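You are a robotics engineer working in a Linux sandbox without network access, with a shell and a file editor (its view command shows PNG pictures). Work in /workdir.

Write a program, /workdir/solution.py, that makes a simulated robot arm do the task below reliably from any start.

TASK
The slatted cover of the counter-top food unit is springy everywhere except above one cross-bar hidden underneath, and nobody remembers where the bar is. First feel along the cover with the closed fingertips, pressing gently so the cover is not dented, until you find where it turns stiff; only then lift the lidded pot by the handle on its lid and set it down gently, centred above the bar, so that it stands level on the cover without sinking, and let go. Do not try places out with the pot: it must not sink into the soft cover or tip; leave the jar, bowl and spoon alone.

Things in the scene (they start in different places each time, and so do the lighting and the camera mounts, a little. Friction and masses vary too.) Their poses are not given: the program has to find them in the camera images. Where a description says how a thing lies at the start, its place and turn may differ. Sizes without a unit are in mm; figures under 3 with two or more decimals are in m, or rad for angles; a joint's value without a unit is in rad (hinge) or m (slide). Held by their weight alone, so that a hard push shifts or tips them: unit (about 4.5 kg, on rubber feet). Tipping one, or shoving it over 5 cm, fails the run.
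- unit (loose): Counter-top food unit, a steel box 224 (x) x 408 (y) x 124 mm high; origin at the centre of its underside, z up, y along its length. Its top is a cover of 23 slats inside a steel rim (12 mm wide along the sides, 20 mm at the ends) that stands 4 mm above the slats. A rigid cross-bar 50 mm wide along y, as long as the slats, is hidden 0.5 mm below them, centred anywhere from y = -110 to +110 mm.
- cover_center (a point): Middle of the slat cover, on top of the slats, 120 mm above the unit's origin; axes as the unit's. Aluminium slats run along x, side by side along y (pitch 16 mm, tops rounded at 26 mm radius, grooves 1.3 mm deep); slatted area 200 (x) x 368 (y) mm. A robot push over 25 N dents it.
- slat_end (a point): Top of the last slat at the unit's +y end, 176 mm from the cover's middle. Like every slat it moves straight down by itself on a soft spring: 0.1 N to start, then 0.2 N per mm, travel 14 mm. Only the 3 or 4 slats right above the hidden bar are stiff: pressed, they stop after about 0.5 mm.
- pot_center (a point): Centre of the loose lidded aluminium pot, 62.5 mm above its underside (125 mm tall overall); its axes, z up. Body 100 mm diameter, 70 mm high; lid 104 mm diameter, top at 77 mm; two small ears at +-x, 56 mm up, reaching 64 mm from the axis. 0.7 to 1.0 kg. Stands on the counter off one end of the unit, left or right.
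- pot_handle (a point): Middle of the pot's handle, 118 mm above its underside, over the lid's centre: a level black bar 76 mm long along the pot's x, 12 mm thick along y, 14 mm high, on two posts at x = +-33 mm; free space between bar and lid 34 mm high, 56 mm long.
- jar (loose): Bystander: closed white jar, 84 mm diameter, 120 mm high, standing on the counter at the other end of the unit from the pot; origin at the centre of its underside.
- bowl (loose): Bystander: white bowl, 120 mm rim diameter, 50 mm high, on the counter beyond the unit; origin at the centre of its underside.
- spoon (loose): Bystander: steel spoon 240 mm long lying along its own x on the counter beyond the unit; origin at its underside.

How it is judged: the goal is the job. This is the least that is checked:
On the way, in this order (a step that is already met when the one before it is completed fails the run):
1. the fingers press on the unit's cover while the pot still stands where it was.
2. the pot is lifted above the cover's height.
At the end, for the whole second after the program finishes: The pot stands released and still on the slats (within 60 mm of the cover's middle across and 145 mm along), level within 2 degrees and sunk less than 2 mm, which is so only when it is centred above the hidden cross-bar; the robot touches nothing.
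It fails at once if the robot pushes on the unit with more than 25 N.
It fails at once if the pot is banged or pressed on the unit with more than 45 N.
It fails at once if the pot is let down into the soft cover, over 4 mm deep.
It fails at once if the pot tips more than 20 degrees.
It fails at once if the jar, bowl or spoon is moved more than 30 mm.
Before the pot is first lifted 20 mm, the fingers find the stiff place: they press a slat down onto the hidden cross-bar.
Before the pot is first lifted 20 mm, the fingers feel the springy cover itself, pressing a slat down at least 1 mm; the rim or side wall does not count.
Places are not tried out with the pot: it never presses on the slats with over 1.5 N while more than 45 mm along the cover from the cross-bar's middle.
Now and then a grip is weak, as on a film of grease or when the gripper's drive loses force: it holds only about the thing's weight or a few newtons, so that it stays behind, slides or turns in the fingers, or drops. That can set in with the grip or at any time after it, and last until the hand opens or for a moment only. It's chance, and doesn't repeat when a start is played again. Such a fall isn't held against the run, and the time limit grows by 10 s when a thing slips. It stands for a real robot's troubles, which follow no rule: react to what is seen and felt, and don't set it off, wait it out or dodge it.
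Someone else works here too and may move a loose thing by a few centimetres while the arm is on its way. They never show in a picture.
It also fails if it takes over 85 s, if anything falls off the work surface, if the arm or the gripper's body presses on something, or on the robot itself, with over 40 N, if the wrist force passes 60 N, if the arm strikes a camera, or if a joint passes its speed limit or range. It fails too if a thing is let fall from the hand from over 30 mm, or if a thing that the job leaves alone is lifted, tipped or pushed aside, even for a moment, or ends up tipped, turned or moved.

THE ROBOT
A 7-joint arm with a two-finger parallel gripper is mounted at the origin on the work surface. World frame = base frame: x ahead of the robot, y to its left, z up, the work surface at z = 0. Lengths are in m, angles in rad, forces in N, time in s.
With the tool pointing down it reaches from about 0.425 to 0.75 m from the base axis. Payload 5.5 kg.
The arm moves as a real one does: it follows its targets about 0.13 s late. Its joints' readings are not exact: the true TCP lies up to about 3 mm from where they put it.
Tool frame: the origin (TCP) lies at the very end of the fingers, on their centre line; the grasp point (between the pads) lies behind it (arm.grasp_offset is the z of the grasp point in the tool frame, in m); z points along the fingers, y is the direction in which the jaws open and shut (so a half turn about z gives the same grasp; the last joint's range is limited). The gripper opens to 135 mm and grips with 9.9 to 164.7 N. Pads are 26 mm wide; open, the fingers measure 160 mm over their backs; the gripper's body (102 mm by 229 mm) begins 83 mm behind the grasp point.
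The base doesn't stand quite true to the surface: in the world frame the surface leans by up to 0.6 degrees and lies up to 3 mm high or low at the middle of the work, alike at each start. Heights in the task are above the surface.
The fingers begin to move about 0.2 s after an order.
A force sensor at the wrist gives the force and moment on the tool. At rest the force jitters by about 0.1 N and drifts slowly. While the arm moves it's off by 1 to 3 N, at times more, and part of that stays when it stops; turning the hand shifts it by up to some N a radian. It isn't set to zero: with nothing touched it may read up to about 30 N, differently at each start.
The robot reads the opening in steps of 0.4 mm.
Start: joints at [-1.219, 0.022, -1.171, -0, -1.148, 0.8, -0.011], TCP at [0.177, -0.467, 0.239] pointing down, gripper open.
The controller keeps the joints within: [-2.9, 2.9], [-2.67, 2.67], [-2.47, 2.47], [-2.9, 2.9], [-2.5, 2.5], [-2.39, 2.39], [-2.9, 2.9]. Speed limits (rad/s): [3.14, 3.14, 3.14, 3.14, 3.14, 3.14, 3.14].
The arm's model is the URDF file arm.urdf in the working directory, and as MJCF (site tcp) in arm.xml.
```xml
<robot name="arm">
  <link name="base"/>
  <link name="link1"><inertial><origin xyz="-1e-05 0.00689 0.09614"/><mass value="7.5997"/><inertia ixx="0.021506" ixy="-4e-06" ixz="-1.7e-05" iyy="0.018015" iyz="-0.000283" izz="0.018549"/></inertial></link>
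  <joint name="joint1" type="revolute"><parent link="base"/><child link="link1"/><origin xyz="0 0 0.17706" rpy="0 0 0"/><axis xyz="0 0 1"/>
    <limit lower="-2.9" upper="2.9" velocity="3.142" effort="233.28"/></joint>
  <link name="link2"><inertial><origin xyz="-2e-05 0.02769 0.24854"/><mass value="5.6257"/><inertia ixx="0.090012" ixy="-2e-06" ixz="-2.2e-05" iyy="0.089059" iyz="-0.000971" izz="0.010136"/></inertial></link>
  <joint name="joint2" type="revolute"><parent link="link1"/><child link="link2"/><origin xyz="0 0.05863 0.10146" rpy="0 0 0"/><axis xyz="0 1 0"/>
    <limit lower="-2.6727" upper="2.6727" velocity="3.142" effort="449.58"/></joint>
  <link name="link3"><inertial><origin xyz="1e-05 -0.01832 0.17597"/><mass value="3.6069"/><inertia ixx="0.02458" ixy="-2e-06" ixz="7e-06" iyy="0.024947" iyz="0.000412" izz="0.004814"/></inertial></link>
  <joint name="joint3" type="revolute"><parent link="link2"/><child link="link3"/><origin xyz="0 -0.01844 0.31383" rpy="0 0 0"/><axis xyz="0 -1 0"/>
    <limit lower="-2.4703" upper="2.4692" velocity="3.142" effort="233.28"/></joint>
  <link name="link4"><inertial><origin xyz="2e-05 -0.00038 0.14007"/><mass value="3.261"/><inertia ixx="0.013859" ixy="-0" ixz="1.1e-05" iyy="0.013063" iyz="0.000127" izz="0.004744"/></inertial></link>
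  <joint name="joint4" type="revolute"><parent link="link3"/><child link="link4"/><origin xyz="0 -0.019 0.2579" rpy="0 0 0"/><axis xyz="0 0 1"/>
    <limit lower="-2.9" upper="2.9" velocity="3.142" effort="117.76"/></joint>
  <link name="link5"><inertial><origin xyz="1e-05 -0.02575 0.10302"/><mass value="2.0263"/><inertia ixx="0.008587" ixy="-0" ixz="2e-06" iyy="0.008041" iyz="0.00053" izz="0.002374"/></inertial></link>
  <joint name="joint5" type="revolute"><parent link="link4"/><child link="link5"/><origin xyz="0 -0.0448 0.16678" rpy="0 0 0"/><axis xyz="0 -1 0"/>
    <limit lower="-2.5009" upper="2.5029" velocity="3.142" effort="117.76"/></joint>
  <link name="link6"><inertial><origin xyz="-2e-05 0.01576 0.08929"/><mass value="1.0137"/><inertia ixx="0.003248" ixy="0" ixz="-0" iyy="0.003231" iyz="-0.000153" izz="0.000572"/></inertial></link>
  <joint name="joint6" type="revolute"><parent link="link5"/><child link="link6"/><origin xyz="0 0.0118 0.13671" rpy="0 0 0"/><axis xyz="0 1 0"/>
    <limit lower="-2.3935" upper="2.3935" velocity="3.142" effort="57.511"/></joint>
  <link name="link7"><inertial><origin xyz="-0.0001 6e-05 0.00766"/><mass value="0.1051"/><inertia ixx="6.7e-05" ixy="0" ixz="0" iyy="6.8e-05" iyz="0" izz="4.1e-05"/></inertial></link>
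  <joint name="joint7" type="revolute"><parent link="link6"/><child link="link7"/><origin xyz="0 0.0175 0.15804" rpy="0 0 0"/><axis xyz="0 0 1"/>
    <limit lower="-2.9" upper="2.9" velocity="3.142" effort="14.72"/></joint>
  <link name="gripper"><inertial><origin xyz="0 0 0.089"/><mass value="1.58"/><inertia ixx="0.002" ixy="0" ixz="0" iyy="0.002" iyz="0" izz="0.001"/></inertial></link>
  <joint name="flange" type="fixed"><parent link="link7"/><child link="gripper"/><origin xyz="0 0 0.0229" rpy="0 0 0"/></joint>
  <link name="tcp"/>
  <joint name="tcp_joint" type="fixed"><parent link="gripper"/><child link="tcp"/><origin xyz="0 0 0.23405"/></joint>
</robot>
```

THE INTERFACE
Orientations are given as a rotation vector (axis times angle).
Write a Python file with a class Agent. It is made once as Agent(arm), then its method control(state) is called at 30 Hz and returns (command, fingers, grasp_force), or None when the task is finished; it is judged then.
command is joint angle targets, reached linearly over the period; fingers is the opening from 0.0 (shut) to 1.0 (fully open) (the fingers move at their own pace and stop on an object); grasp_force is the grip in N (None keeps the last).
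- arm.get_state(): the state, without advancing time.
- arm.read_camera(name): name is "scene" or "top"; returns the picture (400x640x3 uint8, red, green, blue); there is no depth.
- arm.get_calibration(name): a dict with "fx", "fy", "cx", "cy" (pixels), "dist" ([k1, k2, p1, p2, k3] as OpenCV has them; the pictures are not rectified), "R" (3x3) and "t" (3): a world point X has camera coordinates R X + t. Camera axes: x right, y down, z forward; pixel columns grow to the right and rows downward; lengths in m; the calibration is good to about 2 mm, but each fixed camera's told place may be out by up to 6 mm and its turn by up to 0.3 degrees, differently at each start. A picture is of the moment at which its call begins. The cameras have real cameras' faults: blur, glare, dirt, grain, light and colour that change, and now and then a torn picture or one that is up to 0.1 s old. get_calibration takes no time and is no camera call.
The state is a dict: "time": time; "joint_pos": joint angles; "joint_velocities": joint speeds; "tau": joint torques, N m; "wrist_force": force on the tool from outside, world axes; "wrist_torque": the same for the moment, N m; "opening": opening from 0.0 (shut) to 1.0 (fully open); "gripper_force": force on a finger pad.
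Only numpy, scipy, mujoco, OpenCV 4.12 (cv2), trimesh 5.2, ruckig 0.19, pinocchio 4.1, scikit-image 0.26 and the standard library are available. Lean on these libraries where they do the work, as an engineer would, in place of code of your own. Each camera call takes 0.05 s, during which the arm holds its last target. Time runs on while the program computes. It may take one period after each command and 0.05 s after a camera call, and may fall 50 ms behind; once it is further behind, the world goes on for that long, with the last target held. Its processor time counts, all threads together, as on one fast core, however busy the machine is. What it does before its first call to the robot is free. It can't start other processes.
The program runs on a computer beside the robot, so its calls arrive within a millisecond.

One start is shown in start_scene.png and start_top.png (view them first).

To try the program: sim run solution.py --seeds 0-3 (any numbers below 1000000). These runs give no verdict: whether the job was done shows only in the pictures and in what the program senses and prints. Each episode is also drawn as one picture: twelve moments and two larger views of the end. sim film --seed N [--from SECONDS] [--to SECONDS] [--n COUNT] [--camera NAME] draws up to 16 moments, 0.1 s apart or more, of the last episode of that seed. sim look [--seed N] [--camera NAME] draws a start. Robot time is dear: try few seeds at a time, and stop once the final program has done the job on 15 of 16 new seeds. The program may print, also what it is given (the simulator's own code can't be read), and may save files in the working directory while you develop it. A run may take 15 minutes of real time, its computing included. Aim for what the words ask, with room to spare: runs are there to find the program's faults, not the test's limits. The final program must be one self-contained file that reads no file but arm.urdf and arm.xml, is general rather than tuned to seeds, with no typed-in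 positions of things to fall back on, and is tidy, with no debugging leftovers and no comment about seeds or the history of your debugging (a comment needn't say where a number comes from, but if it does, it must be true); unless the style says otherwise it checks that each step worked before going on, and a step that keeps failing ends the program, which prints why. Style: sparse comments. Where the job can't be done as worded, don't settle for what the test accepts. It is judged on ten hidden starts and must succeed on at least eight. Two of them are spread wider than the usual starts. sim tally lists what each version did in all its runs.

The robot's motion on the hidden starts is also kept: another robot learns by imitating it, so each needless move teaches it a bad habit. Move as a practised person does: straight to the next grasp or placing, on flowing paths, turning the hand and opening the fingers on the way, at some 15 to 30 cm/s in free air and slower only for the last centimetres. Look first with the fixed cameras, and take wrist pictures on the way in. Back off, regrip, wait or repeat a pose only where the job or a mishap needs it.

```bash
cd /workdir; ls -la; cat arm.xml; sim --help; nproc
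```

View /workdir/start_scene.png

View /workdir/start_top.png

```text
total 564
drwxr-xr-x  3 agent agent   4096 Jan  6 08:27 .
drwxr-xr-x 23 root  root    4096 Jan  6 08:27 ..
-rw-r--r--  1 agent agent   3487 Jan  1  1970 arm.urdf
-rw-r--r--  1 agent agent   2418 Jan  1  1970 arm.xml
drwxr-xr-x  2 agent agent   4096 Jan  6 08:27 pics
-rw-r--r--  1 agent agent 249072 Jan  1  1970 start_scene.png
-rw-r--r--  1 agent agent 304831 Jan  1  1970 start_top.png
<mujoco model="arm">
  <compiler angle="radian" eulerseq="XYZ"/>
  <worldbody>
    <body name="link1" pos="0 0 0.17706" euler="0 0 0">
      <joint name="joint1" axis="0 0 1" range="-2.9 2.9" armature="1.71"/>
      <inertial pos="-1e-05 0.00689 0.09614" mass="7.5997" fullinertia="0.021506 0.018015 0.018549 -4e-06 -1.7e-05 -0.000283"/>
      <body name="link2" pos="0 0.05863 0.10146" euler="0 0 0">
        <joint name="joint2" axis="0 1 0" range="-2.6727 2.6727" armature="3.37"/>
        <inertial pos="-2e-05 0.02769 0.24854" mass="5.6257" fullinertia="0.090012 0.089059 0.010136 -2e-06 -2.2e-05 -0.000971"/>
        <body name="link3" pos="0 -0.01844 0.31383" euler="0 0 0">
          <joint name="joint3" axis="0 -1 0" range="-2.4703 2.4692" armature="1.45"/>
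          <inertial pos="1e-05 -0.01832 0.17597" mass="3.6069" fullinertia="0.02458 0.024947 0.004814 -2e-06 7e-06 0.000412"/>
          <body name="link4" pos="0 -0.019 0.2579" euler="0 0 0">
            <joint name="joint4" axis="0 0 1" range="-2.9 2.9" armature="2.5"/>
            <inertial pos="2e-05 -0.00038 0.14007" mass="3.261" fullinertia="0.013859 0.013063 0.004744 -0 1.1e-05 0.000127"/>
            <body name="link5" pos="0 -0.0448 0.16678" euler="0 0 0">
              <joint name="joint5" axis="0 -1 0" range="-2.5009 2.5029" armature="1.46"/>
              <inertial pos="1e-05 -0.02575 0.10302" mass="2.0263" fullinertia="0.008587 0.008041 0.002374 -0 2e-06 0.00053"/>
              <body name="link6" pos="0 0.0118 0.13671" euler="0 0 0">
                <joint name="joint6" axis="0 1 0" range="-2.3935 2.3935" armature="0.541"/>
                <inertial pos="-2e-05 0.01576 0.08929" mass="1.0137" fullinertia="0.003248 0.003231 0.000572 0 -0 -0.000153"/>
                <body name="link7" pos="0 0.0175 0.15804" euler="0 0 0">
                  <joint name="joint7" axis="0 0 1" range="-2.9 2.9" armature="0.133"/>
                  <inertial pos="-0.0001 6e-05 0.00766" mass="0.1051" fullinertia="6.7e-05 6.8e-05 4.1e-05 0 0 0"/>
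                  <body name="gripper" pos="0 0 0.0229" euler="0 0 0">
                    <inertial pos="0 0 0.089" mass="1.58" diaginertia="0.002 0.002 0.001"/>
                    <site name="tcp" pos="0 0 0.23405"/>
                  </body>
                </body>
              </body>
            </body>
          </body>
        </body>
      </body>
    </body>
  </worldbody>
</mujoco>usage: sim [-h] {run,look,film,tally} ...

positional arguments:
  {run,look,film,tally}

options:
  -h, --help            show this help message and exit
4
```

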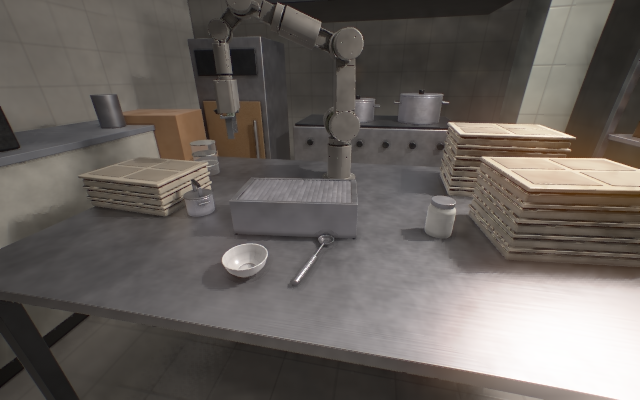

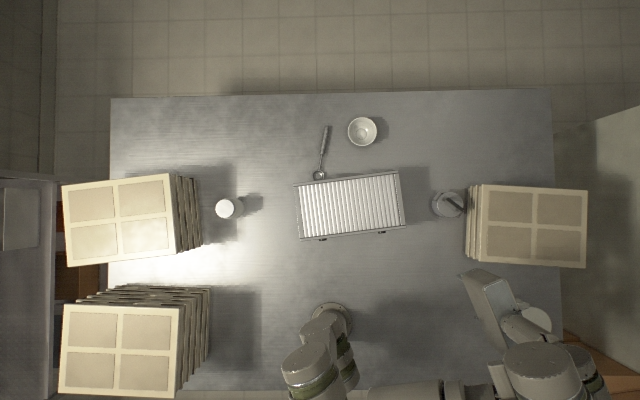

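```bash
cd /workdir; for c in run look film tally; do sim $c --help; done; ls pics; sim look --seed 1; sim look --seed 1 --camera top; ls pics; sim tally
```

```text
usage: sim run [-h] [--seeds SEEDS] [--film] program

positional arguments:
  program

options:
  -h, --help     show this help message and exit
  --seeds SEEDS
  --film
usage: sim look [-h] [--seed SEED] [--camera CAMERA]

options:
  -h, --help       show this help message and exit
  --seed SEED
  --camera CAMERA
usage: sim film [-h] [--seed SEED] [--from START] [--to STOP] [--n N]
                [--camera CAMERA]

options:
  -h, --help       show this help message and exit
  --seed SEED
  --from START
  --to STOP
  --n N
  --camera CAMERA
usage: sim tally [-h] [program]

positional arguments:
  program

options:
  -h, --help  show this help message and exit
picture: /workdir/pics/look_1.png
picture: /workdir/pics/look_2.png
look_1.png
look_2.png
no runs yet
```

```bash
cd /workdir; mkdir -p data; cat > cap.py <<'E'
import numpy as np, pickle, os, time
class Agent:
    def __init__(s, arm):
        s.arm=arm
        d={'cal':{n:arm.get_calibration(n) for n in('top','scene')},'img':{'top':[],'scene':[]}}
        for i in range(4):
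            for n in('top','scene'): d['img'][n].append(arm.read_camera(n))
        d['state']=arm.get_state()
        k=len(os.listdir('data'))
        pickle.dump(d,open('data/c%d.pkl'%time.time_ns(),'wb'))
        print(d['cal'],d['state'],arm.grasp_offset,[a for a in dir(arm) if a[0]!='_'])
    def control(s,st): return None
E
sim run cap.py --seeds 0-3; ls -la data pics
```

```text
seed 0: ran (1.7 s)
  peaks (forces smoothed over 0.04 s; joint_speed as a share of its limit): {'wrist_N': 0.04, 'joint_speed': 0.0}
  printed:
    {'top': {'fx': 293.47222222222223, 'fy': 293.47222222222223, 'cx': 327.0388888888889, 'cy': 193.57222222222222, 'dist': array([0., 0., 0., 0., 0.]), 'R': array([[ 0.01110413, -0.99993655, -0.00189815],
           [-0.99768021, -0.01095153, -0.06718819],
           [ 0.06716314,  0.00263982, -0.99773851]]), 't': array([-0.01208023,  0.55667353,  1.21335258])}, 'scene': {'fx': 274.59259259259255, 'fy': 274.59259259259255, 'cx': 319.5, 'cy': 199.5, 'dist': array([-0.0091,  0.0116,  0.    ,  0.    ,  0.    ]), 'R': array([[-0.22082934,  0.97526177,  0.00994353],
           [ 0.42353523,  0.10507522, -0.89976503],
           [-0.87855126, -0.19448309, -0.43626141]]), 't': array([ 0.13031049, -0.14924853,  1.42093164])}} {'time': 0.4, 'joint_pos': array([-1.21940044e+00,  2.29768047e-02, -1.17156903e+00,  7.11559689e-05,
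           -1.14815275e+00,  8.00203462e-01, -1.13996380e-02]), 'joint_velocities': array([ 0.00103327,  0.00026957, -0.00033964,  0.0002392 ,  0.00039518,
           -0.00057821, -0.00075191]), 'tau': array([ 1.33090589e-01, -5.74806951e+01,  5.02032694e+01, -2.39281158e+00,
            6.43850075e+00, -1.25729658e-02, -2.46380478e-03]), 'wrist_force': array([  5.02078901,   9.70226566, -16.02509015]), 'wrist_torque': array([ 0.33950866, -0.3254143 , -0.08467386]), 'gripper_force': 0.0, 'opening': 1.0013539508730394} -0.0115 ['MotionError', 'get_calibration', 'get_state', 'grasp_offset', 'read_camera']
seed 1: ran (1.7 s)
  peaks (forces smoothed over 0.04 s; joint_speed as a share of its limit): {'wrist_N': 0.04, 'joint_speed': 0.0}
  printed:
    {'top': {'fx': 293.47222222222223, 'fy': 293.47222222222223, 'cx': 327.0388888888889, 'cy': 193.57222222222222, 'dist': array([0., 0., 0., 0., 0.]), 'R': array([[ 0.01441813, -0.99960681,  0.02404873],
           [-0.99744718, -0.01606091, -0.06957846],
           [ 0.06993735, -0.02298415, -0.99728657]]), 't': array([-0.02489944,  0.55785687,  1.19372287])}, 'scene': {'fx': 274.59259259259255, 'fy': 274.59259259259255, 'cx': 319.5, 'cy': 199.5, 'dist': array([-0.0091,  0.0116,  0.    ,  0.    ,  0.    ]), 'R': array([[-0.24582325,  0.96917803, -0.01627499],
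           [ 0.45117556,  0.09954384, -0.88686619],
           [-0.85791115, -0.22535521, -0.46173963]]), 't': array([ 0.15351734, -0.18608078,  1.40202087])}} {'time': 0.4, 'joint_pos': array([-1.21939990e+00,  2.29774519e-02, -1.17156607e+00,  7.28670903e-05,
           -1.14815047e+00,  8.00201284e-01, -1.13996973e-02]), 'joint_velocities': array([-8.56786957e-06,  7.90114799e-05, -1.48589890e-03, -8.86684818e-04,
            1.05885421e-03, -1.11328232e-03,  8.97117909e-05]), 'tau': array([ 1.39196534e-01, -5.74787788e+01,  5.02072213e+01, -2.39331859e+00,
            6.44022512e+00, -1.97764997e-02, -3.80921287e-03]), 'wrist_force': array([ 1.59295789, -9.13493737, -4.13575738]), 'wrist_torque': array([-0.11987924, -0.01372404, -0.00610093]), 'gripper_force': 0.0, 'opening': 1.0013539508730394} -0.0115 ['MotionError', 'get_calibration', 'get_state', 'grasp_offset', 'read_camera']
seed 2: ran (1.7 s)
  peaks (forces smoothed over 0.04 s; joint_speed as a share of its limit): {'wrist_N': 0.04, 'joint_speed': 0.0}
  printed:
    {'top': {'fx': 293.47222222222223, 'fy': 293.47222222222223, 'cx': 327.0388888888889, 'cy': 193.57222222222222, 'dist': array([0., 0., 0., 0., 0.]), 'R': array([[ 2.23946874e-03, -9.99493827e-01, -3.17344472e-02],
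           [-9.98030114e-01, -2.44281796e-04, -6.27362148e-02],
           [ 6.26967072e-02,  3.18124297e-02, -9.97525484e-01]]), 't': array([0.02086963, 0.54743411, 1.19908711])}, 'scene': {'fx': 274.59259259259255, 'fy': 274.59259259259255, 'cx': 319.5, 'cy': 199.5, 'dist': array([-0.0091,  0.0116,  0.    ,  0.    ,  0.    ]), 'R': array([[-0.24514595,  0.96928609,  0.01969613],
           [ 0.41214002,  0.12258181, -0.90283681],
           [-0.87752155, -0.21320922, -0.42953203]]), 't': array([ 0.12709156, -0.13207115,  1.39855243])}} {'time': 0.4, 'joint_pos': array([-1.21940355e+00,  2.29778288e-02, -1.17156801e+00,  7.34689325e-05,
           -1.14814823e+00,  8.00202223e-01, -1.14020123e-02]), 'joint_velocities': array([ 8.91875616e-04,  5.96490166e-05,  8.79081024e-04,  4.40876984e-05,
           -3.46706740e-04, -4.11691755e-04, -2.96422006e-04]), 'tau': array([ 1.39914175e-01, -5.74780533e+01,  5.02074650e+01, -2.39225951e+00,
            6.44029737e+00, -9.86893584e-03,  2.27134467e-03]), 'wrist_force': array([ -0.25691797,  -3.60234872, -13.73736603]), 'wrist_torque': array([-0.02505917,  0.20577465, -0.0460912 ]), 'gripper_force': 0.0, 'opening': 1.0013539508730394} -0.0115 ['MotionError', 'get_calibration', 'get_state', 'grasp_offset', 'read_camera']
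seed 3: ran (1.7 s)
  peaks (forces smoothed over 0.04 s; joint_speed as a share of its limit): {'wrist_N': 0.04, 'joint_speed': 0.0}
  printed:
    {'top': {'fx': 293.47222222222223, 'fy': 293.47222222222223, 'cx': 327.0388888888889, 'cy': 193.57222222222222, 'dist': array([0., 0., 0., 0., 0.]), 'R': array([[ 0.01398688, -0.9998621 , -0.00895294],
           [-0.99955183, -0.01374441, -0.02659374],
           [ 0.02646702,  0.00932089, -0.99960623]]), 't': array([-0.01768724,  0.53372925,  1.24939376])}, 'scene': {'fx': 274.59259259259255, 'fy': 274.59259259259255, 'cx': 319.5, 'cy': 199.5, 'dist': array([-0.0091,  0.0116,  0.    ,  0.    ,  0.    ]), 'R': array([[-0.25877993,  0.96593207, -0.00286179],
           [ 0.40164327,  0.10490764, -0.90976759],
           [-0.87847347, -0.23657901, -0.4151081 ]]), 't': array([ 0.1603238 , -0.11898533,  1.41238891])}} {'time': 0.4, 'joint_pos': array([-1.21940298e+00,  2.29783580e-02, -1.17157077e+00,  7.07407054e-05,
           -1.14814991e+00,  8.00202075e-01, -1.13965758e-02]), 'joint_velocities': array([-0.00070417,  0.00102171, -0.00032776, -0.00073037, -0.00091461,
            0.00095137, -0.00045068]), 'tau': array([ 1.39244269e-01, -5.74807389e+01,  5.01998735e+01, -2.39477691e+00,
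            6.43692866e+00, -1.61356504e-02,  7.34369209e-03]), 'wrist_force': array([ 4.49964579, -0.13762501,  0.44971114]), 'wrist_torque': array([ 0.00191398, -0.06115303, -0.04242998]), 'gripper_force': 0.0, 'opening': 1.0013539508730394} -0.0115 ['MotionError', 'get_calibration', 'get_state', 'grasp_offset', 'read_camera']
4 run
data:
total 24024
drwxr-xr-x 2 agent agent    4096 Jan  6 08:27 .
drwxr-xr-x 4 agent agent    4096 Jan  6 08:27 ..
-rw-r--r-- 1 agent agent 6145677 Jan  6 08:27 c1799224070923558739.pkl
-rw-r--r-- 1 agent agent 6145677 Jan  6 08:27 c1799224071477165894.pkl
-rw-r--r-- 1 agent agent 6145677 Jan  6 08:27 c1799224072413762410.pkl
-rw-r--r-- 1 agent agent 6145677 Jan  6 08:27 c1799224072485283446.pkl

pics:
total 492
drwxr-xr-x 2 agent agent   4096 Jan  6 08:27 .
drwxr-xr-x 4 agent agent   4096 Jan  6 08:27 ..
-rw-r--r-- 1 agent agent 274067 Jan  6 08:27 look_1.png
-rw-r--r-- 1 agent agent 220403 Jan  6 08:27 look_2.png
```

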